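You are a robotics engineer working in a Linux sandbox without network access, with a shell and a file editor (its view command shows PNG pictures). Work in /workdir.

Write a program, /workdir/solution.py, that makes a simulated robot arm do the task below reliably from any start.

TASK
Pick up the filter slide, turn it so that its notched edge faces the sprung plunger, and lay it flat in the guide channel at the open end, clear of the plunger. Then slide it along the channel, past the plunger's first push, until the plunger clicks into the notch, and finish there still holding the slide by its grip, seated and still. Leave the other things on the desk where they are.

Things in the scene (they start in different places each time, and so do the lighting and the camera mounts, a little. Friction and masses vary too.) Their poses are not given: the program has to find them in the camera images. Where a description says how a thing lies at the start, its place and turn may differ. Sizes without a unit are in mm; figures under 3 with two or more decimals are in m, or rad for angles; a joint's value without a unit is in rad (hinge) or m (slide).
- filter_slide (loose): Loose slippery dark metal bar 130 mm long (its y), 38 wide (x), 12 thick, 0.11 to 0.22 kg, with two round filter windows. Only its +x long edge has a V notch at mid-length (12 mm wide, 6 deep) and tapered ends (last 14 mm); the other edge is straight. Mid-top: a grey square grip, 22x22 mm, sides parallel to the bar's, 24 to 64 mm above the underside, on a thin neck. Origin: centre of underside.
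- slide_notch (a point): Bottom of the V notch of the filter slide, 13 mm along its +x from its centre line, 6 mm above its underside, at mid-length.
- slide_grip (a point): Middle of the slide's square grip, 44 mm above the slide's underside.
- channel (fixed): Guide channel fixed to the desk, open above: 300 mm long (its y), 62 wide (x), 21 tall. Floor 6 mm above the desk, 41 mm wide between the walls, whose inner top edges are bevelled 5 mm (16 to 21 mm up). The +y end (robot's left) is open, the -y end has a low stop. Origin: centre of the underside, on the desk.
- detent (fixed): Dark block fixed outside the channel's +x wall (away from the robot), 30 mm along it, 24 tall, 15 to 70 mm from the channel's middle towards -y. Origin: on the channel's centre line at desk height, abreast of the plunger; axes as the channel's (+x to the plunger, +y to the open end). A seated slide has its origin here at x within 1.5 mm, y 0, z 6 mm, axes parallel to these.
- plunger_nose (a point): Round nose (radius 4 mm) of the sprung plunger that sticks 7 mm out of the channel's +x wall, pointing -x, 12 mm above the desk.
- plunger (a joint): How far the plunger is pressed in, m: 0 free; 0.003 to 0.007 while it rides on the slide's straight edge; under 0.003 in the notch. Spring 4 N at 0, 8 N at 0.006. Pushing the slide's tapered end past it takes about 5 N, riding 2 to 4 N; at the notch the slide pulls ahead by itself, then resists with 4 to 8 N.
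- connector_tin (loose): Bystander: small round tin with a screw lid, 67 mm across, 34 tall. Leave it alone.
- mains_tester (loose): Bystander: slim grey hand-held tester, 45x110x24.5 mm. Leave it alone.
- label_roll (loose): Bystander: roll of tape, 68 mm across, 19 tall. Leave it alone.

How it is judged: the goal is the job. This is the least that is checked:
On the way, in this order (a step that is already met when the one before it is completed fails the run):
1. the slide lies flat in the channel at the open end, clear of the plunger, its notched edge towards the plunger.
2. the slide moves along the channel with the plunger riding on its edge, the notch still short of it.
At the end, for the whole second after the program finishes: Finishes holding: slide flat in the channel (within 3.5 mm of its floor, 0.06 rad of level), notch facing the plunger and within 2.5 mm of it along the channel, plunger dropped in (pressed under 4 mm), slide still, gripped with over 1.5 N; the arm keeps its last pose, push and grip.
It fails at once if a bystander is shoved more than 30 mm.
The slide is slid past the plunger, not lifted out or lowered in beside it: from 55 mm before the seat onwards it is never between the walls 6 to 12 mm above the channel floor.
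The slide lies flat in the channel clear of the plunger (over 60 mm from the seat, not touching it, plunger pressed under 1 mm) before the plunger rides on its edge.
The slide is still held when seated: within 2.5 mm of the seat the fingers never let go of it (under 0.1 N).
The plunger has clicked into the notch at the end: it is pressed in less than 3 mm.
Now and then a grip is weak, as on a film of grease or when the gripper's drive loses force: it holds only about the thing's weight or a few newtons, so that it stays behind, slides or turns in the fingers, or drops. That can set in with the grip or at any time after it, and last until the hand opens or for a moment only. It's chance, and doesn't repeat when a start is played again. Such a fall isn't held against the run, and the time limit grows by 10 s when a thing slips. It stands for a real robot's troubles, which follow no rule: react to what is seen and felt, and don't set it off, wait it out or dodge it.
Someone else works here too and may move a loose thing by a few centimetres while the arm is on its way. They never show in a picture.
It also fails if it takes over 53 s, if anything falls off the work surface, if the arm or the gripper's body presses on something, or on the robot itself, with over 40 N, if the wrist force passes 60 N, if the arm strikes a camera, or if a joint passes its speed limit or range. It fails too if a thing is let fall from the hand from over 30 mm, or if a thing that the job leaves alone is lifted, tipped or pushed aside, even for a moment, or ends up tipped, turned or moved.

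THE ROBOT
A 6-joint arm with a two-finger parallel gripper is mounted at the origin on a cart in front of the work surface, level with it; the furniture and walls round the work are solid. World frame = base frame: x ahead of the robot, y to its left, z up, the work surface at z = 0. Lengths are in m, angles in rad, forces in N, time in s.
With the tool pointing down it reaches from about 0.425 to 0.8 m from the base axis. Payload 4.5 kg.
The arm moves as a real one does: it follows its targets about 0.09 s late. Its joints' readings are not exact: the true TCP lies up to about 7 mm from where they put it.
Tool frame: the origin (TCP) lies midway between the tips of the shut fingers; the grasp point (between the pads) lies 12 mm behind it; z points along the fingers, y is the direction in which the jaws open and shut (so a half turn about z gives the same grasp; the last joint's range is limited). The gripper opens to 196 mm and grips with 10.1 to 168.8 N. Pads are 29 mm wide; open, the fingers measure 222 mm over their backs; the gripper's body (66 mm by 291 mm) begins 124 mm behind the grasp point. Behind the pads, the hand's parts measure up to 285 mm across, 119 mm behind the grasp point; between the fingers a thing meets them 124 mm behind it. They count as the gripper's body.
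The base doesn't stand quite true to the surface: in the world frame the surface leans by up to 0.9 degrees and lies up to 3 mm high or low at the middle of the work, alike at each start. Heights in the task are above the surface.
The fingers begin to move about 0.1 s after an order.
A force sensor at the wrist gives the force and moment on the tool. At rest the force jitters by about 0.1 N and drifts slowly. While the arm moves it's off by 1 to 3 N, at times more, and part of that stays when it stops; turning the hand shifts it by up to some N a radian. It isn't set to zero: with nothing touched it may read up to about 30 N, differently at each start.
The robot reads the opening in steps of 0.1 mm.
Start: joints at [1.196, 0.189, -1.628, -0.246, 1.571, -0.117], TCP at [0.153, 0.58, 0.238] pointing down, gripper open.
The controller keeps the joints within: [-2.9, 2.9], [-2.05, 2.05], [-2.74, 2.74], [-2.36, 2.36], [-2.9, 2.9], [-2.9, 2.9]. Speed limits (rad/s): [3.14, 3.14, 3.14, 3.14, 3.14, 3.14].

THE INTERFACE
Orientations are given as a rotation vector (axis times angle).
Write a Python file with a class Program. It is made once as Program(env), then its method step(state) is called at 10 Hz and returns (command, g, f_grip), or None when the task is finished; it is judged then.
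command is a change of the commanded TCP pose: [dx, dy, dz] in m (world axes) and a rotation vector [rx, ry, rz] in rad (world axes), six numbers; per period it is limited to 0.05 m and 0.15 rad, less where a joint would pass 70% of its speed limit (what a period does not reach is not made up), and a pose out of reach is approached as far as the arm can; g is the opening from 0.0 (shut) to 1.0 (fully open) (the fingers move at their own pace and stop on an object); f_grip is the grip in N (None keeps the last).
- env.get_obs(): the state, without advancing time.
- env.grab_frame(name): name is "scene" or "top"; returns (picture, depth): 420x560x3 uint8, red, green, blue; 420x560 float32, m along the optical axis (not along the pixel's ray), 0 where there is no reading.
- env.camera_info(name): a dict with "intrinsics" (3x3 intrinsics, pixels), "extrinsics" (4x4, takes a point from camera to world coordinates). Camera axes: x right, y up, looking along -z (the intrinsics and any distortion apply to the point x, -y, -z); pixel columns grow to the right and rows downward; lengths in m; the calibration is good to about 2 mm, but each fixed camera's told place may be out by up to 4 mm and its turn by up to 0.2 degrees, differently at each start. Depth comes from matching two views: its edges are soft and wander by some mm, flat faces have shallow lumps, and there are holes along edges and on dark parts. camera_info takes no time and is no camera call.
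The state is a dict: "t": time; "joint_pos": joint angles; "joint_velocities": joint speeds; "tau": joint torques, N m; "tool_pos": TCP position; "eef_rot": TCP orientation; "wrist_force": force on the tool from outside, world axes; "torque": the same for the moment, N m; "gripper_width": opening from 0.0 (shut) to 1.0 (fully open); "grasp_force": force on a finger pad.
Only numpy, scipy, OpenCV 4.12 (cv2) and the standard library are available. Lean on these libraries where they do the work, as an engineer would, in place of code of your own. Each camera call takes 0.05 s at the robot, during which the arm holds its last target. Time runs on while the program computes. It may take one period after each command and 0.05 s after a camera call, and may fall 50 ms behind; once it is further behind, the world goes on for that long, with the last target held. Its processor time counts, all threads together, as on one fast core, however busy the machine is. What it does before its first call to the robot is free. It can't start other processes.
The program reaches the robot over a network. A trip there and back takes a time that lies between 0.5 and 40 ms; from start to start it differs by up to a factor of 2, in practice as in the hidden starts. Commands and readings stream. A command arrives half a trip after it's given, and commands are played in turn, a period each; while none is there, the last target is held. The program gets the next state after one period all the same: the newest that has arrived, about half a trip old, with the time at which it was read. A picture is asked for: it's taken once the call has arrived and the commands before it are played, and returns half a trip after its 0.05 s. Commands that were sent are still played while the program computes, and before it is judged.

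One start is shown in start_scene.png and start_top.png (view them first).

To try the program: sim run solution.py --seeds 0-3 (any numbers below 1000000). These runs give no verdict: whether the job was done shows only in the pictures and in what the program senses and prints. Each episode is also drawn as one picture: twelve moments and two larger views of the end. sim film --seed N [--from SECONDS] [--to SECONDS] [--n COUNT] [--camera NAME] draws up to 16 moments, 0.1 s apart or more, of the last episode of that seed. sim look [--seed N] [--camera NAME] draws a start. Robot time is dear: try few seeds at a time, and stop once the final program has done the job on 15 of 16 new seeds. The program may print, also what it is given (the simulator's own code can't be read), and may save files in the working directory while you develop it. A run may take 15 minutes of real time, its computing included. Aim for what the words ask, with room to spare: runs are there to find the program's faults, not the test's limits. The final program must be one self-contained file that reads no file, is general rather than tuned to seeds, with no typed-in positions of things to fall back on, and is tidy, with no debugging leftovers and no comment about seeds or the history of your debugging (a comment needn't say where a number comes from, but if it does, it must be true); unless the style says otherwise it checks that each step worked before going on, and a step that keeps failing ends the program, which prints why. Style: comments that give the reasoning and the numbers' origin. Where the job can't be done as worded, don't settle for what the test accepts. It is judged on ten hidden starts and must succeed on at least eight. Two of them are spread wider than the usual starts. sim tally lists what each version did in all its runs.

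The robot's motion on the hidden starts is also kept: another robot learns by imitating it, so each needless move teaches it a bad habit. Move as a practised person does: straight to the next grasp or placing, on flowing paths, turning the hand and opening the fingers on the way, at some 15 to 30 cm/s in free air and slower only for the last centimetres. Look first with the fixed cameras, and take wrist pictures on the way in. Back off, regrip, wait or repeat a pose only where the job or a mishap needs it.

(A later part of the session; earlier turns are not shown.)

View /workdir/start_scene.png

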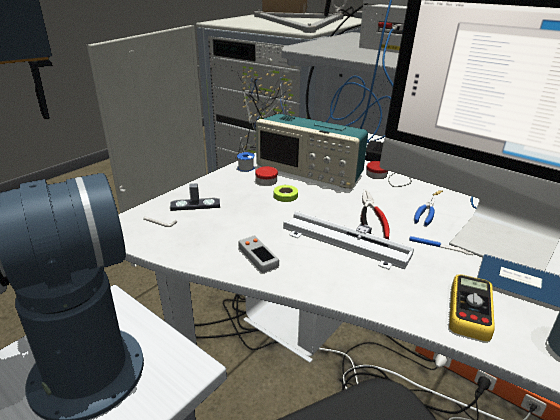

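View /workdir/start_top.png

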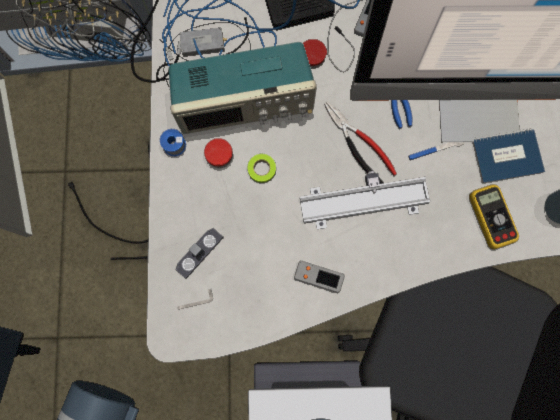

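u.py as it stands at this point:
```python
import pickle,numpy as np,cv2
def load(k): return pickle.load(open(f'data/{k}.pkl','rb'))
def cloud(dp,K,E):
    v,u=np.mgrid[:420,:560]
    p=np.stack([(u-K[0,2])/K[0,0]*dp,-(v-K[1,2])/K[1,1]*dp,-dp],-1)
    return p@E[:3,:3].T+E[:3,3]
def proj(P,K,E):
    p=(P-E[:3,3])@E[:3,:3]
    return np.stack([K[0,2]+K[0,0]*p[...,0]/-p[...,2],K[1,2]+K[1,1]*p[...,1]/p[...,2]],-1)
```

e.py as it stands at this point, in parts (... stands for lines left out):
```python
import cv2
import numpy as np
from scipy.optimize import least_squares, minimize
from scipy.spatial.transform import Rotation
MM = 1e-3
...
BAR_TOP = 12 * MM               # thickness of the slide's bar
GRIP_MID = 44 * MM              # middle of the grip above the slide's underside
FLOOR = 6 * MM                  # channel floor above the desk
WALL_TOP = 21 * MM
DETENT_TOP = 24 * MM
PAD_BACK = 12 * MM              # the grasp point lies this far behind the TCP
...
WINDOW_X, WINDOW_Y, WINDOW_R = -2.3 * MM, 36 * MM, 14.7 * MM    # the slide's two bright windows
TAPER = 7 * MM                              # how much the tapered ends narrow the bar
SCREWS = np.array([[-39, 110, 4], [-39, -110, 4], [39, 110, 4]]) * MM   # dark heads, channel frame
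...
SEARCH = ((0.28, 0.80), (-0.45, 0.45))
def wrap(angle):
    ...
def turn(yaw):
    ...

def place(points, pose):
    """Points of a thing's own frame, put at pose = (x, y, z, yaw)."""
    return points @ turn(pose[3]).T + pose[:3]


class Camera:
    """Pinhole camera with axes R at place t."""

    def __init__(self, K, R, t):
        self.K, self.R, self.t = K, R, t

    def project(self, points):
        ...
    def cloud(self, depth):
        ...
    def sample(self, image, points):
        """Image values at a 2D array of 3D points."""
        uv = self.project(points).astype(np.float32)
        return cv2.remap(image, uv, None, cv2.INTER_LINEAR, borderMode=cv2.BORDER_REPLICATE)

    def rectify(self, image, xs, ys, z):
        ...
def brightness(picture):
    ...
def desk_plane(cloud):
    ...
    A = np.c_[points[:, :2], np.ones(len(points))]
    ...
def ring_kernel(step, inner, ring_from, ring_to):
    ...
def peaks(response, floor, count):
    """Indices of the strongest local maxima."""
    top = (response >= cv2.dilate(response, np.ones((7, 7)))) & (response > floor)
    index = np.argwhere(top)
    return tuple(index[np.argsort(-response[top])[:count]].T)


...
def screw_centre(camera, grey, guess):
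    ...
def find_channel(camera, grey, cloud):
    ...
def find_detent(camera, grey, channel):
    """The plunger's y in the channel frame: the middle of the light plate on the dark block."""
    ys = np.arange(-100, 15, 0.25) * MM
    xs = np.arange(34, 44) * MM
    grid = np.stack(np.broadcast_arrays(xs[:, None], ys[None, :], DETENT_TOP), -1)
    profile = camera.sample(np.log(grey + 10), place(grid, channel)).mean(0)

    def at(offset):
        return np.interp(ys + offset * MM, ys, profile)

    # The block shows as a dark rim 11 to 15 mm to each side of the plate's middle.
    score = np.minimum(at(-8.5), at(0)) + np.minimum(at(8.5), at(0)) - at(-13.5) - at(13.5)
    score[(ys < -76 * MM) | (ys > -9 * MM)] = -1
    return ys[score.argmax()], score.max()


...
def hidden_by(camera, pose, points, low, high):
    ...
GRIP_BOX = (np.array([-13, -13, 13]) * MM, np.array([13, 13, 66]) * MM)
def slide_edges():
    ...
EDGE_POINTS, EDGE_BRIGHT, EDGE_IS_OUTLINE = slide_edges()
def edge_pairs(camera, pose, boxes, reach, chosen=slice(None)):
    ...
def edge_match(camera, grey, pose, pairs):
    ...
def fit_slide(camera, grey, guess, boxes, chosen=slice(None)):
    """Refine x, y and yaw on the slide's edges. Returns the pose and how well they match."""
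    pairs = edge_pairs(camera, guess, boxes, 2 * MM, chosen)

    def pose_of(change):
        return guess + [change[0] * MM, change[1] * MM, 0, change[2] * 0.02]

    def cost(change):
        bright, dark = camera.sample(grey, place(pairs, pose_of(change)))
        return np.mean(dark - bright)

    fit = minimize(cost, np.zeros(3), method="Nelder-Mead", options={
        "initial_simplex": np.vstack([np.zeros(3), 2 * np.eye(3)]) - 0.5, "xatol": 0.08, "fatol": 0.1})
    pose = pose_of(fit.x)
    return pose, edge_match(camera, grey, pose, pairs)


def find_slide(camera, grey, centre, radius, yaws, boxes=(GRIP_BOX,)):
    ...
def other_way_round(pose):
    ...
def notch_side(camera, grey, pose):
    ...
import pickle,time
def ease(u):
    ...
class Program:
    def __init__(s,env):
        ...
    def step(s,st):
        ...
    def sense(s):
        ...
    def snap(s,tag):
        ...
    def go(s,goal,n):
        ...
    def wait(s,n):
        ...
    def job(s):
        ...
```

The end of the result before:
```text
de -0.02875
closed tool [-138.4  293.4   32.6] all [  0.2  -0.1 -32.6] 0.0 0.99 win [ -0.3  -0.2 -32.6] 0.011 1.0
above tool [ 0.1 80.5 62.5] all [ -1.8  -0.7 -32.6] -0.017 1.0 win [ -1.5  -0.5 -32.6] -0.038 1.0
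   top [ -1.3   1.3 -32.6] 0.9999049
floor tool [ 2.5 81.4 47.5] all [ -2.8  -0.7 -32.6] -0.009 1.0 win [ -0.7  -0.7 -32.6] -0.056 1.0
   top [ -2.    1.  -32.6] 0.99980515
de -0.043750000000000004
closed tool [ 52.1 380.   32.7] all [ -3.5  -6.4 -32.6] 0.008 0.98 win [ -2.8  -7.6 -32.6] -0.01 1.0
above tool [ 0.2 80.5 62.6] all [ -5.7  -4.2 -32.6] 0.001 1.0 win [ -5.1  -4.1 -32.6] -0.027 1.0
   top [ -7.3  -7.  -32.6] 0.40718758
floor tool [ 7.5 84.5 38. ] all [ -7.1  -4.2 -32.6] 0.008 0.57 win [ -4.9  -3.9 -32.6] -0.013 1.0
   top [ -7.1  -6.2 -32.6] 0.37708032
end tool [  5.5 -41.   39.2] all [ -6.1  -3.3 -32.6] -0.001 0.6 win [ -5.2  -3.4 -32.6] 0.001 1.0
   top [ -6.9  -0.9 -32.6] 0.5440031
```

```bash
cd /workdir; cat > solution.py <<'E'
"""Pick up the filter slide, lay it in the guide channel and slide it until the plunger clicks.

The top camera finds channel, plunger and slide at the start. The scene camera, which still
sees the slide under the hand, checks it before the grasp, in the hand and in the channel.
Cameras and joints are each some mm out, so the channel floor and the notch are found by feel.

Everything is in the desk frame: the world frame, tilted and shifted so that the desk is z = 0.
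A pose is (x, y, z, yaw); for the hand it is the TCP's place and the heading of the tool's x.
"""
from collections import deque

import cv2
import numpy as np
from scipy.optimize import least_squares, minimize
from scipy.spatial.transform import Rotation

MM = 1e-3
PERIOD = 0.1

# ---- Given in the task ----
BAR_TOP = 12 * MM               # thickness of the slide's bar
GRIP_WIDTH = 22 * MM
GRIP_TOP = 64 * MM
FLOOR = 6 * MM                  # channel floor above the desk
WALL_TOP = 21 * MM
DETENT_TOP = 24 * MM
FULL_OPENING = 196 * MM
WRIST_LIMIT = 2.9               # range of the last joint, rad

# ---- Measured in rectified camera pictures ----
WINDOW_X, WINDOW_Y, WINDOW_R = -2.3 * MM, 36 * MM, 14.7 * MM    # the slide's two bright windows
TAPER = 7 * MM                  # how much the tapered ends narrow the bar
SCREWS = np.array([[-39, 110, 4], [-39, -110, 4], [39, 110, 4]]) * MM   # dark heads, channel frame

# ---- Measured on the arm ----
# Moment over sideways force at the slide. The moment is several times less noisy than the
# force, so sideways forces are read from it.
SENSOR_LEVER = 0.30

# ---- Choices ----
SEARCH_MID, SEARCH_RADIUS = np.array([0.54, 0.0, 0.0]), 0.42    # covers the desk within reach
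TIP_HEIGHT = 31 * MM    # TCP above the slide's underside: the pads' middle, 12 mm behind it, is mid-grip
HOVER = 95 * MM         # fingertips 3 cm above the grip, for up to 1 cm of height error
CARRY = 50 * MM         # slide's underside on the way: 16 mm above the tallest bystander
LAY_Y = 80 * MM         # slide's end 5 mm inside the open end, its middle 95 mm or more from the seat
OPENING = 70 * MM       # 24 mm to spare on each side, and the fingers stay over the bar
GRIP_FORCE = 50.0       # N; the plunger's 8 N must not twist the slippery slide in the pads
SPEED, TURN_RATE = 0.28, 1.3    # m/s, rad/s; together they keep the wrist under 70 % of its limit
GOOD_MATCH = 0.75       # true fits of the slide match 0.87 or better, false ones about 0.55
ATTEMPTS = 5


class Mishap(Exception):
    """A step went wrong in a way that another try may mend."""


class Failure(Exception):
    """The job cannot go on."""


# ------------------------------------------------------------------- geometry

def wrap(angle):
    return (angle + np.pi) % (2 * np.pi) - np.pi


def turn(yaw):
    c, s = np.cos(yaw), np.sin(yaw)
    return np.array([[c, -s, 0.0], [s, c, 0.0], [0.0, 0.0, 1.0]])


def place(points, pose):
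    """Desk coordinates of points given in the frame of a thing at pose."""
    return np.asarray(points) @ turn(pose[3]).T + pose[:3]


def local(points, pose):
    """The inverse of place."""
    return (points - pose[:3]) @ turn(pose[3])


class Camera:
    """Pinhole camera with axes R at place t."""

    def __init__(self, K, R, t):
        self.K, self.R, self.t = K, R, t

    def project(self, points):
        p = (points - self.t) @ self.R
        return np.stack([self.K[0, 2] - self.K[0, 0] * p[..., 0] / p[..., 2],
                         self.K[1, 2] + self.K[1, 1] * p[..., 1] / p[..., 2]], -1)

    def cloud(self, depth, stride=2):
        """3D points of the pixels that have a depth reading."""
        v, u = np.mgrid[0:depth.shape[0]:stride, 0:depth.shape[1]:stride]
        d = depth[::stride, ::stride]
        p = np.stack([(u - self.K[0, 2]) / self.K[0, 0] * d,
                      (self.K[1, 2] - v) / self.K[1, 1] * d, -d], -1)
        return p[d > 0] @ self.R.T + self.t

    def sample(self, image, points):
        """Image values at a 2D array of 3D points."""
        uv = self.project(points).astype(np.float32)
        return cv2.remap(image, uv, None, cv2.INTER_LINEAR, borderMode=cv2.BORDER_REPLICATE)

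    def rectify(self, image, centre, half_cells, step):
        """The image seen from straight above on the level of centre, and the grid's points."""
        span = np.arange(-half_cells, half_cells + 1) * step
        grid = centre + np.stack(np.broadcast_arrays(span[:, None], span, 0.0), -1)
        return self.sample(image, grid), grid

    def aligned(self, seen, true):
        """This camera, moved as little as need be so that points it puts at seen lie at true."""
        pixels = self.project(seen)

        def moved(change):
            # Units of about the told pose's error: 3 mm and 0.003 rad.
            rotation = Rotation.from_rotvec(change[3:] * 0.003).as_matrix()
            return Camera(self.K, rotation @ self.R, self.t + change[:3] * 3 * MM)

        def misses(change):
            return np.r_[(moved(change).project(true) - pixels).ravel() / 0.25, change]

        return moved(least_squares(misses, np.zeros(6), method="lm").x)


def desk_plane(cloud):
    """The desk's two slopes and its height at SEARCH_MID, ignoring what lies on it."""
    x, y, z = (cloud - SEARCH_MID).T
    near = (abs(x) < 0.26) & (abs(y) < SEARCH_RADIUS) & (abs(z) < 0.02)
    A, z = np.c_[x, y, np.ones(len(x))][near], z[near]
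    keep = np.ones(len(z), bool)
    for _ in range(4):
        plane = np.linalg.lstsq(A[keep], z[keep], rcond=None)[0]
        miss = z - A @ plane
        keep = abs(miss) < 2.2 * miss[keep].std()
    return plane


def radii(half_cells):
    """Each cell's distance, in cells, from the middle of a square kernel."""
    return np.hypot(*np.mgrid[-half_cells:half_cells + 1, -half_cells:half_cells + 1])


def peaks(response, floor, count):
    """Indices of the strongest local maxima."""
    top = (response >= cv2.dilate(response, np.ones((7, 7)))) & (response > floor)
    return tuple(np.argwhere(top)[np.argsort(-response[top])[:count]].T)


# --------------------------------------------------------- seeing the channel

def screw_centre(camera, grey, guess):
    """Centre of the dark screw head within 11 mm of a guess, or None if there is none."""
    patch, grid = camera.rectify(grey, guess, 40, 0.5 * MM)
    r = radii(16) * 0.5
    head, around = r <= 3.5, (r >= 5.5) & (r <= 8)
    darkness = cv2.filter2D(patch, -1, around / around.sum() - head / head.sum())
    darkness[radii(40) * 0.5 > 11] = 0
    if darkness.max() < 0.1 * np.median(patch):
        return None
    weight = np.maximum(darkness - 0.6 * darkness.max(), 0)
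    return np.tensordot(weight, grid, 2) / weight.sum()


def find_channel(camera, grey, cloud):
    """The channel's pose from its three screws, which show in any light; its walls barely do."""
    step = 1.5 * MM
    flat, grid = camera.rectify(np.log(grey + 10), SEARCH_MID + [0, 0, SCREWS[0, 2]],
                                int(SEARCH_RADIUS / step), step)
    flat = cv2.GaussianBlur(flat, (0, 0), 1.0)
    # A spot is darker than its surroundings all round, which edges and lines are not.
    ring = (abs(radii(5) - 4.6) < 0.5).astype(np.uint8)
    spots = grid[peaks(cv2.erode(flat, ring) - flat, 0.08, 100)]
    gaps = np.linalg.norm(spots[:, None] - spots, axis=2)
    best, best_rise = None, 4 * MM
    for a, b in np.argwhere(abs(gaps - (SCREWS[0, 1] - SCREWS[1, 1])) < 5 * MM):
        along = spots[a] - spots[b]
        yaw = np.arctan2(-along[0], along[1])
        pose = np.r_[spots[a] - turn(yaw) @ SCREWS[0], yaw]
        if np.linalg.norm(spots - place(SCREWS[2], pose), axis=1).min() > 5 * MM:
            continue
        # Chance triples are told apart by depth: both walls must stand a little above the desk.
        x, y, z = local(cloud, pose).T
        rises = [np.median(np.r_[0, z[(abs(x - side) < 5 * MM) & (abs(y) < 0.14)]])
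                 for side in (-26 * MM, 26 * MM)]
        if min(rises) > best_rise and max(rises) < WALL_TOP + 5 * MM:
            best, best_rise = pose, min(rises)
    if best is None:
        return None
    seen = [screw_centre(camera, grey, guess) for guess in place(SCREWS, best)]
    if any(centre is None for centre in seen):
        return None
    fit = least_squares(lambda p: (place(SCREWS, np.insert(p, 2, 0)) - seen).ravel(),
                        best[[0, 1, 3]], method="lm")
    return np.insert(fit.x, 2, 0)


def find_seat(camera, grey, channel):
    """The plunger's y in the channel frame: the middle of the light plate on the dark block."""
    xs, ys = np.arange(34, 44) * MM, np.arange(-100, 15, 0.25) * MM
    grid = np.stack(np.broadcast_arrays(xs[:, None], ys, DETENT_TOP), -1)
    profile = camera.sample(np.log(grey + 10), place(grid, channel)).mean(0)

    def at(offset):
        return np.interp(ys + offset * MM, ys, profile)

    # Across the block the picture is light out to 11 mm from the middle, then dark to 15 mm.
    score = np.minimum(at(-8.5), at(0)) + np.minimum(at(8.5), at(0)) - at(-13.5) - at(13.5)
    score[(ys < -80 * MM) | (ys > -5 * MM)] = 0     # the task's range, and 10 mm more each way
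    return ys[score.argmax()] if score.max() > 0.25 else None


# ----------------------------------------------------------- seeing the slide

def slide_edges():
    """Points on the window rims and the outline, the way to each one's bright side, and which
    of them are rims."""
    angles = np.linspace(0, 2 * np.pi, 36, endpoint=False)
    out = np.c_[np.cos(angles), np.sin(angles)]
    out = out[out[:, 0] > -0.85]    # the strip between rim and straight edge is too thin to see
    centres = np.array([[WINDOW_X, -WINDOW_Y], [WINDOW_X, WINDOW_Y]])
    points, bright = [centre + WINDOW_R * out for centre in centres], [-out, -out]
    half = np.array([[13, 0], [19, 6], [19, 51], [19 - TAPER / MM, 65], [-19, 65]]) * MM
    corners = np.vstack([half, half[::-1] * [1, -1]])
    for a, b in zip(corners[:-1], corners[1:]):
        length = np.linalg.norm(b - a)
        count = int(length / (3.5 * MM))
        side = a + (b - a) * ((np.arange(count) + 0.5) / count)[:, None]
        side = side[np.linalg.norm(side[:, None] - centres, axis=2).min(1) > WINDOW_R + 3.5 * MM]
        points.append(side)
        bright.append(np.tile([b[1] - a[1], a[0] - b[0]] / length, (len(side), 1)))
    points, bright = np.vstack(points), np.vstack(bright)
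    n = len(points)
    return np.c_[points, np.full(n, BAR_TOP)], np.c_[bright, np.zeros(n)], np.arange(n) < 2 * len(out)


EDGE_POINTS, EDGE_BRIGHT, RIMS = slide_edges()
ALL_EDGES = np.ones_like(RIMS)

# Boxes (slide frame) that hide edges: the grip, and the fingers shut along y or along x.
GRIP_BOX = np.array([[-13, -13, 13], [13, 13, 66]]) * MM
FINGER_BOXES = np.array([[[-17, -29, 27], [17, 29, 170]], [[-29, -17, 27], [29, 17, 170]]]) * MM


class SlideView:
    """Fits the slide's edges to one picture, leaving out those behind the given boxes."""

    def __init__(self, camera, grey, boxes=(GRIP_BOX,), edges=ALL_EDGES):
        self.camera, self.grey, self.boxes, self.edges = camera, grey, boxes, edges

    def pairs(self, pose, reach):
        """Points just on the bright and just on the dark side of each edge in sight."""
        eye = local(self.camera.t, pose)
        points = EDGE_POINTS.copy()
        # Where a side face is turned to the camera, the dark shape ends at the bar's foot.
        points[~RIMS & (EDGE_BRIGHT @ eye > 0), 2] = 0
        pairs = np.stack([points + reach * EDGE_BRIGHT, points - reach * EDGE_BRIGHT])[:, self.edges]
        for box in self.boxes:
            crossings = (box[:, None] - pairs[0]) / (eye - pairs[0])
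            pairs = pairs[:, np.maximum(crossings.min(0).max(1), 0) >= crossings.max(0).min(1)]
        return pairs

    def match(self, pose, reach=2 * MM):
        """About the share of the edges that show. Faint ones count fully, as in shadow they must."""
        bright, dark = np.log(self.camera.sample(self.grey, place(self.pairs(pose, reach), pose)) + 10)
        return np.tanh((bright - dark) / 0.15).mean()

    def fit(self, guess):
        """Refine x, y and yaw. One camera cannot tell the height, so that stays as guessed."""
        pairs = self.pairs(guess, 2 * MM)

        def pose_of(change):
            return guess + [change[0] * MM, change[1] * MM, 0, change[2] * 0.02]

        def cost(change):
            bright, dark = self.camera.sample(self.grey, place(pairs, pose_of(change)))
            return np.mean(dark - bright)

        simplex = np.vstack([np.zeros(3), 2 * np.eye(3)]) - 0.5
        return pose_of(minimize(cost, np.zeros(3), method="Nelder-Mead",
                                options={"initial_simplex": simplex, "xatol": 0.08, "fatol": 0.1}).x)

    def find(self, near, radius, yaw_range=0.0, good=GOOD_MATCH):
        """The slide within radius and yaw_range of a pose, at that pose's height, or None.

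        The edge pairs, used as a filter on the rectified picture, give a few likely places; the
        one whose fitted edges match best wins.
        """
        step, n = 2 * MM, 48
        eye, level = self.camera.t, near[:3] + [0, 0, BAR_TOP]
        flat, grid = self.camera.rectify(np.log(self.grey + 30), level, int(radius / step) + n, step)
        flat = cv2.GaussianBlur(flat, (0, 0), 0.8)
        yaws = near[3] + np.arange(-yaw_range, yaw_range + 0.04, 0.08)
        scores = []
        for yaw in yaws:
            pose = np.r_[near[:3], yaw]
            rays = place(self.pairs(pose, 2.5 * MM), pose) - eye
            on_level = eye + rays * (level[2] - eye[2]) / rays[..., 2:]
            cells = np.clip(np.round((on_level - level)[..., :2] / step).astype(int) + n, 0, 2 * n)
            kernel = np.zeros((2 * n + 1, 2 * n + 1), np.float32)
            for cell, sign in zip(cells, (1, -1)):
                np.add.at(kernel, tuple(cell.T), sign / len(cell))
            scores.append(cv2.matchTemplate(flat, kernel, cv2.TM_CCORR))
        scores = np.array(scores)
        best = scores.max(0)
        fits = [self.fit(np.r_[grid[i + n, j + n, :2], near[2], yaws[scores[:, i, j].argmax()]])
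                for i, j in zip(*peaks(best, 0.7 * best.max(), 3))]
        pose = max(fits, key=self.match, default=None)
        return pose if pose is not None and self.match(pose) > good else None


def with_notch_side(camera, grey, pose):
    """The pose, turned half round if the notch is on its other side.

    The windows lie 2.3 mm off the centre line, so with them pinned the two choices put both
    long edges 4.6 mm apart, besides swapping notch and tapers.
    """
    pose = SlideView(camera, grey, edges=RIMS & (abs(EDGE_BRIGHT[:, 0]) < 0.85)).fit(pose)
    turned = np.r_[place([2 * WINDOW_X, 0, 0], pose), pose[3] + np.pi]
    outline = SlideView(camera, grey, edges=~RIMS)
    return SlideView(camera, grey).fit(max(pose, turned, key=lambda p: outline.match(p, 1.5 * MM)))


# -------------------------------------------------------------------- the job

class Program:
    """The job is written as generators: each yield is one period, moving the hand by the
    (x, y, z, heading) step that it yields."""

    def __init__(self, env):
        self.env = env
        self.steps = self.job()
        self.opening = FULL_OPENING
        self.plan = np.zeros((0, 4))    # the steps of the coming periods
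        self.forces = deque(maxlen=5)
        self.target = None              # commanded hand pose

    def step(self, state):
        self.state = state
        if self.target is not None:
            self.sense()
        try:
            change = next(self.steps)
        except StopIteration:
            return None
        except Failure as failure:
            print(f"Giving up: {failure}.")
            return None
        self.target = self.target + change
        # The tool points along the desk's normal, so the slide stays flat however it is turned.
        aim = Rotation.from_matrix(self.desk_axes @ turn(self.target[3]) @ np.diag([1, -1, -1]))
        command = np.r_[self.desk_axes @ change[:3], (aim * self.aim.inv()).as_rotvec()]
        self.aim = aim
        return command, self.opening / FULL_OPENING, GRIP_FORCE

    def job(self):
        self.survey()
        for _ in range(ATTEMPTS):
            try:
                yield from self.pick()
                if self.lies == "askew":
                    raise Mishap("the slide was picked up askew")
                if self.lies == "on the desk":
                    yield from self.carry()
                    yield from self.lay()
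                yield from self.seat()
                print("The slide is seated: the plunger clicked into the notch.")
                return
            except Mishap as mishap:
                print(f"{self.state['t']:.1f} s: {mishap}.")
                yield from self.recover()
        raise Failure(f"the slide was not seated in {ATTEMPTS} attempts")

    # ---- sensing ----

    def to_desk(self, world_point):
        return (world_point - self.desk_origin) @ self.desk_axes + SEARCH_MID

    def sense(self):
        self.hand = self.to_desk(self.state["tool_pos"])
        moment = self.state["torque"] @ self.desk_axes
        upward = self.state["wrist_force"] @ self.desk_axes[:, 2]
        self.forces.append(np.array([-moment[1] / SENSOR_LEVER, moment[0] / SENSOR_LEVER, upward]))

    def tare(self):
        self.zero = np.median(self.forces, axis=0)

    def force(self):
        """Force on the hand since the last tare, in the channel's axes."""
        return (self.forces[-1] - self.zero) @ turn(self.channel[3])

    def width(self):
        return self.state["gripper_width"] * FULL_OPENING

    def holding(self):
        """Whether the shut fingers have something between them."""
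        return self.opening == 0 and self.width() > GRIP_WIDTH / 2

    def gripping(self):
        """Whether the pads press squarely and firmly on the grip."""
        return abs(self.width() - GRIP_WIDTH) < 2.5 * MM and self.state["grasp_force"] > GRIP_FORCE / 2

    def picture(self, name):
        colour, depth = self.env.grab_frame(name)
        return cv2.cvtColor(colour, cv2.COLOR_RGB2GRAY).astype(np.float32), depth

    def survey(self):
        """Find desk, channel, seat and slide while the arm is out of the way."""
        grey, depth, told, planes = {}, {}, {}, {}
        for name in ("top", "scene"):
            grey[name], depth[name] = self.picture(name)
            info = self.env.camera_info(name)
            extrinsics = np.asarray(info["extrinsics"])
            told[name] = Camera(np.asarray(info["intrinsics"]), extrinsics[:3, :3], extrinsics[:3, 3])
            planes[name] = desk_plane(told[name].cloud(depth[name]))
        slope_x, slope_y, height = (planes["top"] + planes["scene"]) / 2
        self.desk_axes = Rotation.from_rotvec([slope_y, -slope_x, 0]).as_matrix()
        self.desk_origin = SEARCH_MID + [0, 0, height]
        # Each camera is put at the height above the desk that its own depth gives.
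        self.top, scene = (Camera(camera.K, self.desk_axes.T @ camera.R,
                                  self.to_desk(camera.t + [0, 0, height - planes[name][2]]))
                           for name, camera in told.items())

        self.channel = find_channel(self.top, grey["top"], self.top.cloud(depth["top"]))
        if self.channel is None:
            raise Failure("the channel is not to be seen")
        self.seat_y = find_seat(self.top, grey["top"], self.channel)
        if self.seat_y is None:
            raise Failure("the plunger's block is not to be seen")
        slide = SlideView(self.top, grey["top"]).find(np.r_[SEARCH_MID, 0], SEARCH_RADIUS, np.pi / 2)
        if slide is None:
            raise Failure("the slide is not to be seen")
        self.slide = self.free_spot = with_notch_side(self.top, grey["top"], slide)
        self.lies = "on the desk"

        # Make the scene camera agree with the top one on the slide and the two near screws. A
        # screw that is out by quite another amount than the slide is hidden behind something.
        seen = SlideView(scene, grey["scene"]).find(self.slide, 0.02)
        if seen is None:
            raise Failure("the scene camera does not see the slide")
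        pairs = [(seen[:3], self.slide[:3])]
        for screw in place(SCREWS[:2], self.channel):
            guess = screw + seen[:3] - self.slide[:3]
            centre = screw_centre(scene, grey["scene"], guess)
            if centre is not None and np.linalg.norm(centre - guess) < 6 * MM:
                pairs.append((centre, screw))
        self.scene = scene.aligned(*np.transpose(pairs, (1, 0, 2)))

        # With the tool down, its heading is the first joint less the last, and the first joint
        # falls short of the TCP's bearing because the wrist is offset sideways.
        self.sense()
        joints = self.state["joint_pos"]
        self.target = np.r_[self.hand, joints[0] - joints[5]]
        self.aim = Rotation.from_rotvec(self.state["eef_rot"])
        self.wrist_offset = self.hand @ turn(joints[0])[:, 1]

    def look_in_hand(self, height, radius=0.05, edges=ALL_EDGES):
        """The slide near the fingers, taking its underside to be at the given height, and its
        level offset from the TCP; or None for both."""
        before = self.to_desk(self.env.get_obs()["tool_pos"])
        grey, _ = self.picture("scene")
        hand = (before + self.to_desk(self.env.get_obs()["tool_pos"])) / 2
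        view = SlideView(self.scene, grey, (GRIP_BOX, FINGER_BOXES[self.quarter % 2]), edges)
        seen = view.find(np.r_[hand[:2], height, self.target[3] - self.quarter * np.pi / 2], radius)
        return (None, None) if seen is None else (seen, seen[:2] - hand[:2])

    def look_in_channel(self, height=FLOOR):
        """Like look_in_hand, with the place in the channel's frame. The walls hide the outline."""
        seen, offset = self.look_in_hand(height, edges=RIMS)
        return (None, None) if seen is None else (local(seen[:3], self.channel), offset)

    # ---- moving ----

    def goal(self):
        return self.target + self.plan.sum(0)

    def stroke(self, change, delay=0, speed=SPEED, ramp=5, periods=0):
        """Add a move that speeds up and slows down over ramp periods. Moves that overlap in
        time blend into one flowing path. Returns the number of periods until its end."""
        change = np.asarray(change, float)
        cruise = max(np.linalg.norm(change[:3]) / speed, abs(change[3]) / TURN_RATE) / PERIOD
        shares = np.convolve(np.ones(max(int(np.ceil(cruise)), periods - ramp + 1, 1)),
                             np.hanning(ramp + 2)[1:-1])
        end = delay + len(shares)
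        self.plan = np.vstack([self.plan, np.zeros((max(end - len(self.plan), 0), 4))])
        self.plan[delay:end] += np.outer(shares / shares.sum(), change)
        return end

    def stroke_over(self, xy, heading, **timing):
        goal = self.goal()
        return self.stroke(np.r_[xy - goal[:2], 0, heading - goal[3]], **timing)

    def stroke_height(self, z, **timing):
        return self.stroke([0, 0, z - self.goal()[2], 0], **timing)

    def next_step(self):
        change, self.plan = self.plan[:1].sum(0), self.plan[1:]
        return change

    def follow(self, leave=0, carrying=False):
        """Play the plan until only leave periods of it remain, watching for knocks and drops."""
        while len(self.plan) > leave:
            yield self.next_step()
            if carrying and not self.holding():
                raise Mishap("the slide slipped out of the fingers")
            # The sensor's errors in motion are a few N and change slowly.
            if np.linalg.norm(self.forces[-1] - self.forces[0]) > 20:
                self.plan = self.plan[:0]
                raise Mishap("the hand ran into something")

    def pause(self, periods):
        for _ in range(periods):
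            yield self.next_step()

    def in_channel_axes(self, across, along, up):
        return np.r_[turn(self.channel[3]) @ [across, along, up], 0]

    def heading_at(self, point, yaw):
        """The heading equal to yaw that the wrist can take at a point, and the range it has left."""
        first_joint = np.arctan2(point[1], point[0]) - np.arcsin(self.wrist_offset / np.hypot(*point[:2]))
        wrist = wrap(yaw - first_joint)
        return first_joint + wrist, WRIST_LIMIT - abs(wrist)

    def choose_grasp(self):
        """Quarter turns from the slide's axes to the hand's, such that the wrist's range serves
        for the whole job. Jaws along the bar are best: a pad then pushes the slide, and
        friction is not needed. Jaws across it serve when the wrist cannot get there."""
        def cost(quarter):
            extra = quarter * np.pi / 2
            (pick, a), (lay, b), (_, c) = (
                self.heading_at(self.slide, self.slide[3] + extra),
                self.heading_at(place([0, LAY_Y, 0], self.channel), self.channel[3] + extra),
                self.heading_at(place([0, self.seat_y, 0], self.channel), self.channel[3] + extra))
            # A slide that is moved 5 cm meanwhile takes up to 0.12 rad of the range.
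            return min(a, b, c) < 0.13, quarter % 2, abs(pick - self.target[3]) + abs(lay - pick)
        return min(range(4), key=cost)

    def shut(self):
        """Shut the fingers and wait until they press."""
        self.opening = 0
        for _ in range(10):
            yield self.next_step()
            if self.gripping() and not len(self.plan):
                return

    # ---- the steps ----

    def pick(self):
        """Go over the slide, look again in case it was moved, go down and grip it."""
        self.quarter = self.choose_grasp()
        self.opening = OPENING

        def head_for_slide(**timing):
            heading, _ = self.heading_at(self.slide, self.slide[3] + self.quarter * np.pi / 2)
            return self.stroke_over(self.slide[:2], heading, **timing)

        self.stroke_height(self.slide[2] + HOVER, periods=head_for_slide() + 2)
        yield from self.follow(leave=4)
        delay = 0
        if self.lies == "on the desk":
            seen = SlideView(self.scene, self.picture("scene")[0]).find(self.slide, 0.07, 0.4)
            if seen is None:
                self.lies = "unknown"
                raise Mishap("the slide is not where it was")
            shift = np.linalg.norm(seen[:2] - self.slide[:2])
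            turned = abs(seen[3] - self.slide[3])
            # Changes below this camera's own scatter are not worth following.
            if shift > 3 * MM or turned > 0.03:
                self.slide = seen
                # The hand must be there before the fingertips are down beside the grip.
                delay = max(head_for_slide(speed=0.15, ramp=3) - 3, 0)
            self.free_spot = self.slide
        self.stroke_height(self.slide[2] + TIP_HEIGHT, delay=delay + 1, speed=0.12, ramp=4)
        # The fingers take 0.3 s to get there, so they set off before the hand has stopped.
        yield from self.follow(leave=1)
        self.tare()
        yield from self.shut()
        if not self.gripping():
            yield from self.let_go()
            raise Mishap("the fingers did not get a firm hold of the grip")
        self.hang = self.hand[2] - self.slide[2]
        if self.lies == "on the desk":
            seen, self.offset = self.look_in_hand(0.0)
            # Further out than this, the pads may have only the edge of the grip.
            if seen is None or abs(self.offset @ turn(self.target[3])[:2, 0]) > 9 * MM:
                yield from self.let_go()
                raise Mishap("the slide does not sit well between the fingers")
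        else:
            self.offset = np.zeros(2)
        self.loose = False

    def carry(self):
        """Lift the slide, turn it on the way and bring it over the open end of the channel."""
        spot = place([0, LAY_Y, 0], self.channel)
        heading, _ = self.heading_at(spot, self.channel[3] + self.quarter * np.pi / 2)
        pads_before = turn(self.target[3])[:2, 0]
        # The lift is three quarters done, and clear of the bystanders, before the slide swings.
        lift = self.stroke_height(CARRY + self.hang, speed=0.15, ramp=3)
        self.stroke_over(spot[:2] - self.offset, heading, delay=lift - 2)
        yield from self.follow(carrying=True)

        seen, offset = self.look_in_hand(self.hand[2] - self.hang)
        if seen is None:
            raise Mishap("the slide is not to be seen in the hand")
        sunk, offset = self.sinking(seen, offset, pads_before)
        self.hang += sunk
        self.offset = offset
        self.loose = sunk > 0
        self.stroke_over(spot[:2] - offset, heading, speed=0.05, ramp=3)

    def sinking(self, seen, offset, pads_before):
        """How far the slide has sunk in the fingers since the grasp, and its true offset.

        To the scene camera a slide that has sunk seems to have come nearer. The offset also
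        changes harmlessly, as an off-centre grasp (about 5 mm) swings round with the hand, and
        with the errors of joints and camera (about 2 mm). Only what these cannot explain counts.
        """
        nearer = (self.scene.t - seen[:3])[:2] / (self.scene.t[2] - seen[2])
        swing = turn(self.target[3])[:2, 0] - pads_before
        weight = np.linalg.inv((5 * MM) ** 2 * np.outer(swing, swing) + (2 * MM) ** 2 * np.eye(2))
        variance = 1 / (nearer @ weight @ nearer)
        sunk = variance * nearer @ weight @ (offset - self.offset)
        if sunk < 2.5 * np.sqrt(variance):
            sunk = 0.0
        return sunk, offset - sunk * nearer

    def lower(self, level):
        """Lower the slide until it rests on something, giving way sideways to the bevels.
        Returns whether a support was felt before it passed the level expected."""
        while (gap := self.hand[2] - self.hang - level) > -4 * MM:
            if not self.holding():
                raise Mishap("the slide slipped out of the fingers")
            across, _, up = self.force()
            # A bevel pushes sideways about as hard as upward; a floor does not.
            if up - 1.2 * abs(across) > 2 or up > 15:
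                return True
            # The arm gives only about 1 mm to 10 N upward, hence the slow last millimetres.
            down = 1.5 * MM if gap > 3.5 * MM and up < 4 else 0.6 * MM
            yield self.next_step() + self.in_channel_axes(self.give_way(across), 0, -down)
        return False

    @staticmethod
    def give_way(force):
        """Sideways step that eases a force. The arm gives about 1 mm to 3 N that way, so this
        takes off nearly half the force each period, which is stable despite the arm's lag."""
        return np.clip(0.15 * (force - np.clip(force, -1, 1)), -1.5, 1.5) * MM

    def lay(self):
        """Lay the slide on the channel floor, and make sure that it lies there."""
        for _ in range(3):
            # Briskly to 7 mm above the walls, by feel from there.
            self.stroke_height(min(WALL_TOP + 7 * MM + self.hang, self.goal()[2]), speed=0.08, ramp=3)
            yield from self.follow(leave=1, carrying=True)
            for _ in range(2):
                yield self.next_step() + [0, 0, -1.5 * MM, 0]
            self.tare()
            felt = yield from self.lower(FLOOR)
            yield np.array([0, 0, np.clip(0.05 * (self.force()[2] - 1), 0, 1) * MM, 0])
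            where, offset = self.look_in_channel()
            if where is None:
                break
            height_error = self.hand[2] - self.hang - FLOOR
            # The slide has 1.5 mm of play each way; a wall's height would show as 10 mm or more.
            if abs(where[0]) < 5 * MM and abs(where[1] - LAY_Y) < (12 if height_error < 4 * MM else 6) * MM:
                self.loose |= not felt or height_error > 4 * MM
                self.where, self.offset = where, offset
                self.lies = "in the channel"
                return
            # It rests on a wall. That tells its height, and so the picture tells its place.
            where, _ = self.look_in_channel(WALL_TOP)
            if where is None or not felt:
                break
            self.hang = self.hand[2] - WALL_TOP
            self.stroke([0, 0, 7 * MM, 0], ramp=2)
            self.stroke(self.in_channel_axes(-where[0], LAY_Y - where[1], 0), delay=1, speed=0.05, ramp=3)
            yield from self.follow(carrying=True)
        raise Mishap("the slide did not go into the channel")

    def regrip(self):
        """Take a fresh hold of the slide where it lies in the channel."""
        self.opening = GRIP_WIDTH + 24 * MM
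        yield from self.pause(3)
        self.stroke_over(place(self.where, self.channel)[:2] - self.offset, self.target[3], speed=0.1, ramp=3)
        self.stroke_height(FLOOR + TIP_HEIGHT, speed=0.1, ramp=3)
        yield from self.follow()
        yield from self.pause(1)
        self.tare()
        yield from self.shut()

    def seat(self):
        """Slide the slide to the notch, taking a fresh hold whenever the grip has let it down."""
        for _ in range(ATTEMPTS):
            if self.where is None:
                self.where, _ = self.look_in_channel()
            if self.where is None or abs(self.where[0]) > 5 * MM:
                break
            to_go = self.where[1] - self.seat_y
            # The slide must never be let go at the seat; the pictures are good to 4 mm.
            if self.loose and abs(to_go) > 7 * MM:
                yield from self.regrip()
            self.where = None
            if to_go < 10 * MM:
                # Too near the notch, or past it, to feel the click: take a run-up.
                self.stroke(self.in_channel_axes(0, 18 * MM - to_go, 0), speed=0.03, ramp=2)
                yield from self.follow()
                to_go = 18 * MM
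            trouble = yield from self.push(to_go)
            if trouble is None:
                return
            print(f"{self.state['t']:.1f} s: {trouble}.")
            self.loose = True
        raise Failure("the slide does not go home in the channel")

    def push(self, to_go):
        """Slide along the floor until the notch pulls, then let it draw the hand into the seat.
        Returns None, or what went wrong."""
        lift = advance = 0.0
        clicked, calm, waited = False, 0, 0
        while calm < 3:
            across, against, up = self.force()
            # Riding on the edge the plunger drags, so a pull can only come from the notch.
            clicked |= against < -1.2 and to_go < 25 * MM
            if clicked:
                # Between the pull before the seat and the resistance after it, the seat is
                # where the slide only just pushes back.
                advance = np.clip(0.2 * (1 - against), -1, 1) * MM
                calm = calm + 1 if abs(against - 1) < 1.2 else 0
                waited += 1
                if waited > 30:
                    return "the slide does not come to rest in the notch"
            elif not self.gripping():
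                return "the grip gave way while sliding"
            elif against > 20:
                yield self.in_channel_axes(0, 4 * MM, 0)
                return "the slide jammed"
            elif to_go < -9 * MM:
                return "no click was felt"
            else:
                # 6 cm/s while free, 4 cm/s past the plunger's push (from 65 mm), and 1.2 cm/s
                # where the notch may begin (6 mm, and the pictures' error).
                pace = np.interp(to_go / MM, [10, 22, 65, 80], [1.2, 4, 4, 6]) * MM
                advance = min(pace, advance + 2 * MM)
            # Keep about the slide's weight on the floor. The bounds keep a drifting sensor from
            # raising it out of the 3.5 mm that count as flat.
            rise = np.clip(0.05 * (up - 1) * MM, -3 * MM - lift, 2 * MM - lift)
            lift += rise
            to_go -= advance
            yield self.in_channel_axes(self.give_way(across), -advance, rise)
        where, _ = self.look_in_channel()
        if where is None or abs(where[1] - self.seat_y) > 8 * MM:
            return "the click came at the wrong place"
        if self.state["grasp_force"] < 1.5:
            return "the fingers do not hold the seated slide"
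        return None

    # ---- after a mishap ----

    def let_go(self):
        self.opening = OPENING
        yield from self.pause(3)

    def recover(self):
        """Get back to open fingers above a slide whose place is known."""
        # Brake over two periods.
        self.plan = self.plan[:2] * np.array([[0.6], [0.25]])[:len(self.plan)]
        if self.holding():
            try:
                yield from self.put_back()
            except Mishap as mishap:
                print(f"{self.state['t']:.1f} s: {mishap}.")
                self.plan = self.plan[:0]
                if self.holding():
                    raise Failure("the slide can be neither laid in nor put back") from mishap
        if self.opening == 0:
            # It has fallen, about where the hand is. From just over its place it falls back flat.
            self.slide = np.r_[self.hand[:2], 0, self.target[3] - self.quarter * np.pi / 2]
            if np.linalg.norm(self.slide[:2] - self.free_spot[:2]) > 0.03:
                self.lies = "unknown"
        self.opening = OPENING
        self.stroke_height(max(HOVER + (WALL_TOP if self.lies == "unknown" else 0), self.goal()[2]),
                           speed=0.15, ramp=3)
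        self.forces.extend([self.forces[-1]] * 4)
        yield from self.pause(max(len(self.plan) - 1, 0))
        if self.lies == "unknown":
            yield from self.search()

    def put_back(self):
        """Set the slide down where it was picked up, so that it can be gripped afresh."""
        heading, _ = self.heading_at(self.free_spot, self.free_spot[3] + self.quarter * np.pi / 2)
        # It may hang lower than thought, by as much as the pads still overlap the grip.
        spare = GRIP_TOP - TIP_HEIGHT
        lift = self.stroke_height(WALL_TOP + 15 * MM + TIP_HEIGHT + spare, speed=0.1, ramp=3)
        yield from self.pause(lift - 1)
        over = self.stroke_over(self.free_spot[:2], heading)
        self.stroke_height(TIP_HEIGHT + spare + 3 * MM, delay=over - 2, speed=0.1, ramp=3)
        yield from self.follow(carrying=True)
        yield from self.pause(2)
        self.tare()
        self.hang = TIP_HEIGHT
        yield from self.lower(0.0)
        yield from self.let_go()
        self.slide, self.lies = self.free_spot, "on the desk"

    def search(self):
        """Swing the arm out of the top camera's way and see how the slide has come to lie."""
        bearing = np.arctan2(self.slide[1], self.slide[0]) + 0.6
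        aside = 0.53 * turn(bearing)[:2, 0]
        swung = bearing - np.arctan2(self.goal()[1], self.goal()[0])
        self.stroke_over(aside, self.goal()[3] + swung)
        yield from self.follow()
        grey, depth = self.picture("top")
        view = SlideView(self.top, grey)
        # Lying askew or against a wall, it matches less well than on the bare desk.
        slide = view.find(self.slide, 0.15, 0.96, good=0.55)
        if slide is None:
            raise Failure("the slide is not to be seen lying upright")
        cloud = self.top.cloud(depth, 1)
        x, y, z = local(cloud, slide).T
        ends = [np.median(z[(abs(x) < 12 * MM) & (abs(y - end) < 18 * MM)]) - BAR_TOP
                for end in (-40 * MM, 40 * MM)]
        slide = view.fit(slide + [0, 0, max(np.mean(ends), 0), 0])
        corners = local(place(EDGE_POINTS, slide), self.channel)
        on_channel = ((abs(corners[:, 0]) < 33 * MM) & (abs(corners[:, 1]) < 0.152)).any()
        across, along, _ = local(slide[:3], self.channel)
        if (abs(across) < 3 * MM and abs(along) < 0.14 and abs(wrap(slide[3] - self.channel[3])) < 0.04
                and max(ends) < FLOOR + 8 * MM):
            self.slide = np.r_[place([0, along, FLOOR], self.channel), self.channel[3]]
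            self.lies, self.where = "in the channel", None
        elif not on_channel and max(ends) < 8 * MM:
            self.slide, self.lies = view.fit(slide * [1, 1, 0, 1]), "on the desk"
        else:
            # The grip leans: aim between the bar's middle and the grip's top, the highest thing there.
            near = cloud[(np.hypot(x, y) < 40 * MM) & (z < 0.12)]
            top = near[near[:, 2] > np.quantile(near[:, 2], 0.93)].mean(0)
            slide[:2] += 0.6 * (top[:2] - slide[:2])
            self.slide, self.lies = slide, "askew"
E
cat > dev.py <<'E'


import pickle as _pk, sys as _sys
_P=Program
class Program(_P):
    def __init__(s,env):
        super().__init__(env);s.log=[];s.fr=[]
    def picture(s,name):
        c,d=s.env.grab_frame(name)
        s.fr.append((s.state['t'],name,c,d,getattr(s,'hand',None)))
        return cv2.cvtColor(c, cv2.COLOR_RGB2GRAY).astype(np.float32), d
    def look_in_hand(s,*a,**k):
        r=super().look_in_hand(*a,**k)
        print('  look %.1f'%s.state['t'],None if r[0] is None else ((local(r[0][:3],s.channel)*1e3).round(1),(r[1]*1e3).round(1),round(wrap(r[0][3]-s.target[3]+s.quarter*np.pi/2),3)))
        return r
    def sinking(s,*a):
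        r=super().sinking(*a)
        if r[0]: print('  sunk',r)
        return r
    def step(s,st):
        r=super().step(st)
        g=s.steps;n=[]
        while g is not None and hasattr(g,'gi_code'): n.append(g.gi_code.co_name);g=g.gi_yieldfrom
        if s.target is not None:
            s.log.append(('/'.join(n[1:]),st['t'],local(s.target[:3],s.channel),local(s.hand,s.channel),s.force() if hasattr(s,'zero') else np.zeros(3),st['grasp_force'],s.width(),s.target[3],st['joint_pos']))
        if r is None:
            name='%.0f_%.0f'%(s.channel[0]*1e3,-s.channel[1]*1e3)
            print('  log',name,'quarter',s.quarter,'seat %.1f'%(s.seat_y*1e3),'F',s.log[-1][4].round(1),'gf',round(st['grasp_force'],1))
            _pk.dump((s.log,s.fr,{'top':(s.top.K,s.top.R,s.top.t),'scene':(s.scene.K,s.scene.R,s.scene.t)},s.channel),open('/workdir/log/%s.pkl'%name,'wb'))
        return r
E
cat > sh.py <<'E'
import sys,pickle,numpy as np
np.set_printoptions(suppress=True,linewidth=200)
log,fr,C,ch=pickle.load(open('log/%s.pkl'%sys.argv[1],'rb'))
a,b=(float(x) for x in sys.argv[2:4]) if len(sys.argv)>2 else (0,99)
for tag,t,c,p,F,gf,w,h,q in log:
    if a<=t<=b: print(f'{tag:18s} {t:5.2f}',(c*1e3).round(1),(p*1e3).round(1),F.round(1),round(gf,1),round(w*1e3,1),round(h,2))
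E
cat > tv4.py <<'E'
from u import load
import solution as S,numpy as np,time
class Env:
    def __init__(s,d):s.d=d
    def grab_frame(s,n):return s.d[n][0]
    def camera_info(s,n):return s.d[n+'_i']
for k in range(24):
    d=load(k);p=S.Program(Env(d));p.state=d['st'];t=time.process_time();p.survey()
    print(k,p.channel.round(3),round(p.seat_y,4),p.slide.round(3),p.choose_grasp(),round(p.wrist_offset,3),round(time.process_time()-t,2))
E
OMP_NUM_THREADS=1 python3 tv4.py && cat solution.py dev.py > e.py && sim run e.py --seeds 0-3
```

```text
0 [ 0.507 -0.074  0.     0.042] -0.0438 [0.555 0.285 0.    2.779] 0 0.069 0.46
1 [ 0.559 -0.13   0.    -0.244] -0.0185 [0.548 0.305 0.    3.209] 3 0.07 0.37
2 [ 0.548 -0.079  0.     0.221] -0.0445 [0.529 0.28  0.    1.831] 0 0.069 0.37
3 [ 0.519 -0.184  0.    -0.204] -0.0285 [0.426 0.139 0.    0.491] 0 0.069 0.37
4 [ 0.572 -0.114  0.    -0.213] -0.048 [ 0.562  0.335  0.    -1.356] 0 0.069 0.36
Traceback (most recent call last):
  File "/workdir/tv4.py", line 8, in <module>
    d=load(k);p=S.Program(Env(d));p.state=d['st'];t=time.process_time();p.survey()
                                                                        ~~~~~~~~^^
  File "/workdir/solution.py", line 433, in survey
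    raise Failure("the slide is not to be seen")
solution.Failure: the slide is not to be seen
```

```bash
cd /workdir; python3 - <<'E'
s=open('solution.py').read()
s=s.replace('''        fits = [self.fit(np.r_[grid[i + n, j + n, :2], near[2], yaws[scores[:, i, j].argmax()]])
                for i, j in zip(*peaks(best, 0.7 * best.max(), 3))]
        pose = max(fits, key=self.match, default=None)
''','''        guesses = [np.r_[grid[i + n, j + n, :2], near[2], yaws[scores[:, i, j].argmax()]]
                   for i, j in zip(*peaks(best, 0.3 * best.max(), int(5 + 100 * radius)))]
        pose = max(map(self.fit, sorted(guesses, key=self.match)[-2:]), key=self.match, default=None)
''').replace('''give a few likely places; the
        one whose fitted edges match best wins.''','''give likely places. Things with
        a few strong edges score well there too, so the share of edges that match decides.''')
open('solution.py','w').write(s)
E
OMP_NUM_THREADS=1 python3 tv4.py && cat solution.py dev.py > e.py && sim run e.py --seeds 0-3
```

```text
0 [ 0.507 -0.074  0.     0.042] -0.0438 [0.555 0.285 0.    2.779] 0 0.069 0.43
1 [ 0.559 -0.13   0.    -0.244] -0.0185 [0.548 0.305 0.    3.209] 3 0.07 0.39
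2 [ 0.548 -0.079  0.     0.221] -0.0445 [0.529 0.28  0.    1.831] 0 0.069 0.39
3 [ 0.519 -0.184  0.    -0.204] -0.0285 [0.426 0.139 0.    0.491] 0 0.069 0.4
4 [ 0.572 -0.114  0.    -0.213] -0.048 [ 0.562  0.335  0.    -1.356] 0 0.069 0.4
5 [ 0.566 -0.093  0.    -0.109] -0.0465 [0.552 0.163 0.    4.172] 0 0.069 0.39
6 [ 0.552 -0.126  0.    -0.06 ] -0.0335 [0.468 0.164 0.    2.222] 0 0.069 0.38
7 [ 0.577 -0.129  0.     0.136] -0.0205 [0.572 0.121 0.    1.26 ] 0 0.069 0.37
8 [ 0.538 -0.082  0.     0.142] -0.0465 [0.467 0.222 0.    3.229] 3 0.069 0.3
9 [ 0.488 -0.118  0.    -0.135] -0.0202 [0.53  0.224 0.    1.746] 0 0.069 0.27
10 [ 0.485 -0.198  0.    -0.177] -0.061 [0.515 0.245 0.    4.399] 0 0.07 0.26
11 [ 0.529 -0.191  0.    -0.121] -0.0165 [0.64  0.185 0.    3.967] 0 0.069 0.27
12 [ 0.503 -0.199  0.    -0.236] -0.017 [0.615 0.148 0.    4.068] 0 0.07 0.26
13 [ 0.447 -0.057  0.    -0.166] -0.056 [0.599 0.196 0.    2.15 ] 0 0.069 0.27
14 [ 0.568 -0.119  0.     0.182] -0.0372 [ 0.416  0.119  0.    -1.453] 0 0.069 0.27
15 [ 0.566 -0.137  0.    -0.07 ] -0.046 [0.48  0.259 0.    4.122] 0 0.07 0.28
16 [ 0.561 -0.09   0.    -0.228] -0.061 [ 0.496  0.28   0.    -0.236] 0 0.069 0.27
17 [ 0.433 -0.016  0.    -0.075] -0.066 [0.485 0.228 0.    2.485] 0 0.069 0.27
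18 [ 0.505 -0.065  0.    -0.208] -0.038 [ 0.523  0.198  0.    -1.449] 0 0.07 0.34
19 [ 0.552 -0.036  0.    -0.218] -0.0295 [0.455 0.31  0.    4.451] 0 0.069 0.26
20 [ 0.507 -0.179  0.     0.017] -0.0652 [0.616 0.117 0.    0.855] 0 0.069 0.26
21 [ 0.568 -0.102  0.    -0.208] -0.0145 [ 0.464  0.302  0.    -0.93 ] 0 0.069 0.26
22 [ 0.441 -0.212  0.     0.073] -0.0132 [0.534 0.243 0.    2.779] 0 0.07 0.26
23 [ 0.563 -0.108  0.    -0.196] -0.022 [ 0.556  0.284  0.    -0.355] 0 0.069 0.26
seed 0: ran (14.86 s, 0.24 s of it while the program computed)
  peaks (forces smoothed over 0.04 s; joint_speed as a share of its limit): {'wrist_N': 9.48, 'joint_speed': 0.34}
  printed:
      look 3.7 (array([-116.7,  420.7,    0. ]), array([-1. ,  0.9]), np.float64(-0.007))
      look 7.3 (array([-3.4, 73.9, 51.4]), array([-5.9, -5.7]), np.float64(0.005))
      look 9.5 (array([ 0.9, 81.6,  6. ]), array([-5.1, -4.7]), np.float64(-0.016))
      look 13.5 (array([ -1.3, -20.5,   6. ]), array([-4.6, -3.3]), np.float64(-0.006))
    The slide is seated: the plunger clicked into the notch.
      log 559_130 quarter 3 seat -18.5 F [0.3 0.8 0.5] gf 50.0
seed 1: ran (14.11 s, 0.27 s of it while the program computed)
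  peaks (forces smoothed over 0.04 s; joint_speed as a share of its limit): {'wrist_N': 9.49, 'joint_speed': 0.28}
  printed:
      look 3.8 (array([ 54.8, 353.6,   0. ]), array([-5.6, -1.9]), np.float64(0.014))
      look 5.9 (array([-4.6, 86.4, 50.4]), array([-11.6,   1.5]), np.float64(0.005))
      look 8.2 (array([ 1.4, 80.3,  6. ]), array([-10.8,   1.8]), np.float64(-0.016))
      look 12.7 (array([ -2.1, -48.3,   6. ]), array([-12.1,   2.6]), np.float64(-0.018))
    The slide is seated: the plunger clicked into the notch.
      log 548_79 quarter 0 seat -44.5 F [-1.2  1.   0.5] gf 50.0
seed 2: ran (13.57 s, 0.24 s of it while the program computed)
  peaks (forces smoothed over 0.04 s; joint_speed as a share of its limit): {'wrist_N': 6.94, 'joint_speed': 0.21}; upsets: ['filter_slide was moved 19 mm at 2.0 s']
  printed:
      look 3.9 (array([-138. ,  291.6,    0. ]), array([-0.1, -1. ]), np.float64(0.01))
      look 5.8 (array([-3.2, 82. , 50.7]), array([-2.3, -0.2]), np.float64(-0.002))
      look 8.2 (array([ 1.6, 80.7,  6. ]), array([-1.2, -0. ]), np.float64(-0.031))
      look 12.2 (array([ -0.6, -30.6,   6. ]), array([-2.4,  1.3]), np.float64(-0.042))
    The slide is seated: the plunger clicked into the notch.
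      log 519_184 quarter 0 seat -28.8 F [-0.6  0.8  0.8] gf 50.0
seed 3: ran (15.16 s, 0.25 s of it while the program computed)
  peaks (forces smoothed over 0.04 s; joint_speed as a share of its limit): {'wrist_N': 6.9, 'joint_speed': 0.42}; upsets: ['filter_slide was moved 25 mm at 1.6 s']
  printed:
      look 3.8 (array([ 47.2, 368.5,   0. ]), array([-3., -9.]), np.float64(0.005))
      look 6.9 (array([-3.2, 86. , 50.5]), array([-6.8, -4.5]), np.float64(0.018))
      look 9.3 (array([ 1.2, 80. ,  6. ]), array([-6.4, -4.8]), np.float64(-0.019))
      look 13.8 (array([ -0.6, -47.6,   6. ]), array([-6.8, -4.4]), np.float64(-0.011))
    The slide is seated: the plunger clicked into the notch.
      log 507_74 quarter 0 seat -43.8 F [-0.4  0.8  0.8] gf 49.8
seed 0 drawn, picture: /workdir/pics/film_30_0.png
seed 1 drawn, picture: /workdir/pics/film_30_1.png
seed 2 drawn, picture: /workdir/pics/film_30_2.png
seed 3 drawn, picture: /workdir/pics/film_30_3.png
4 run
```

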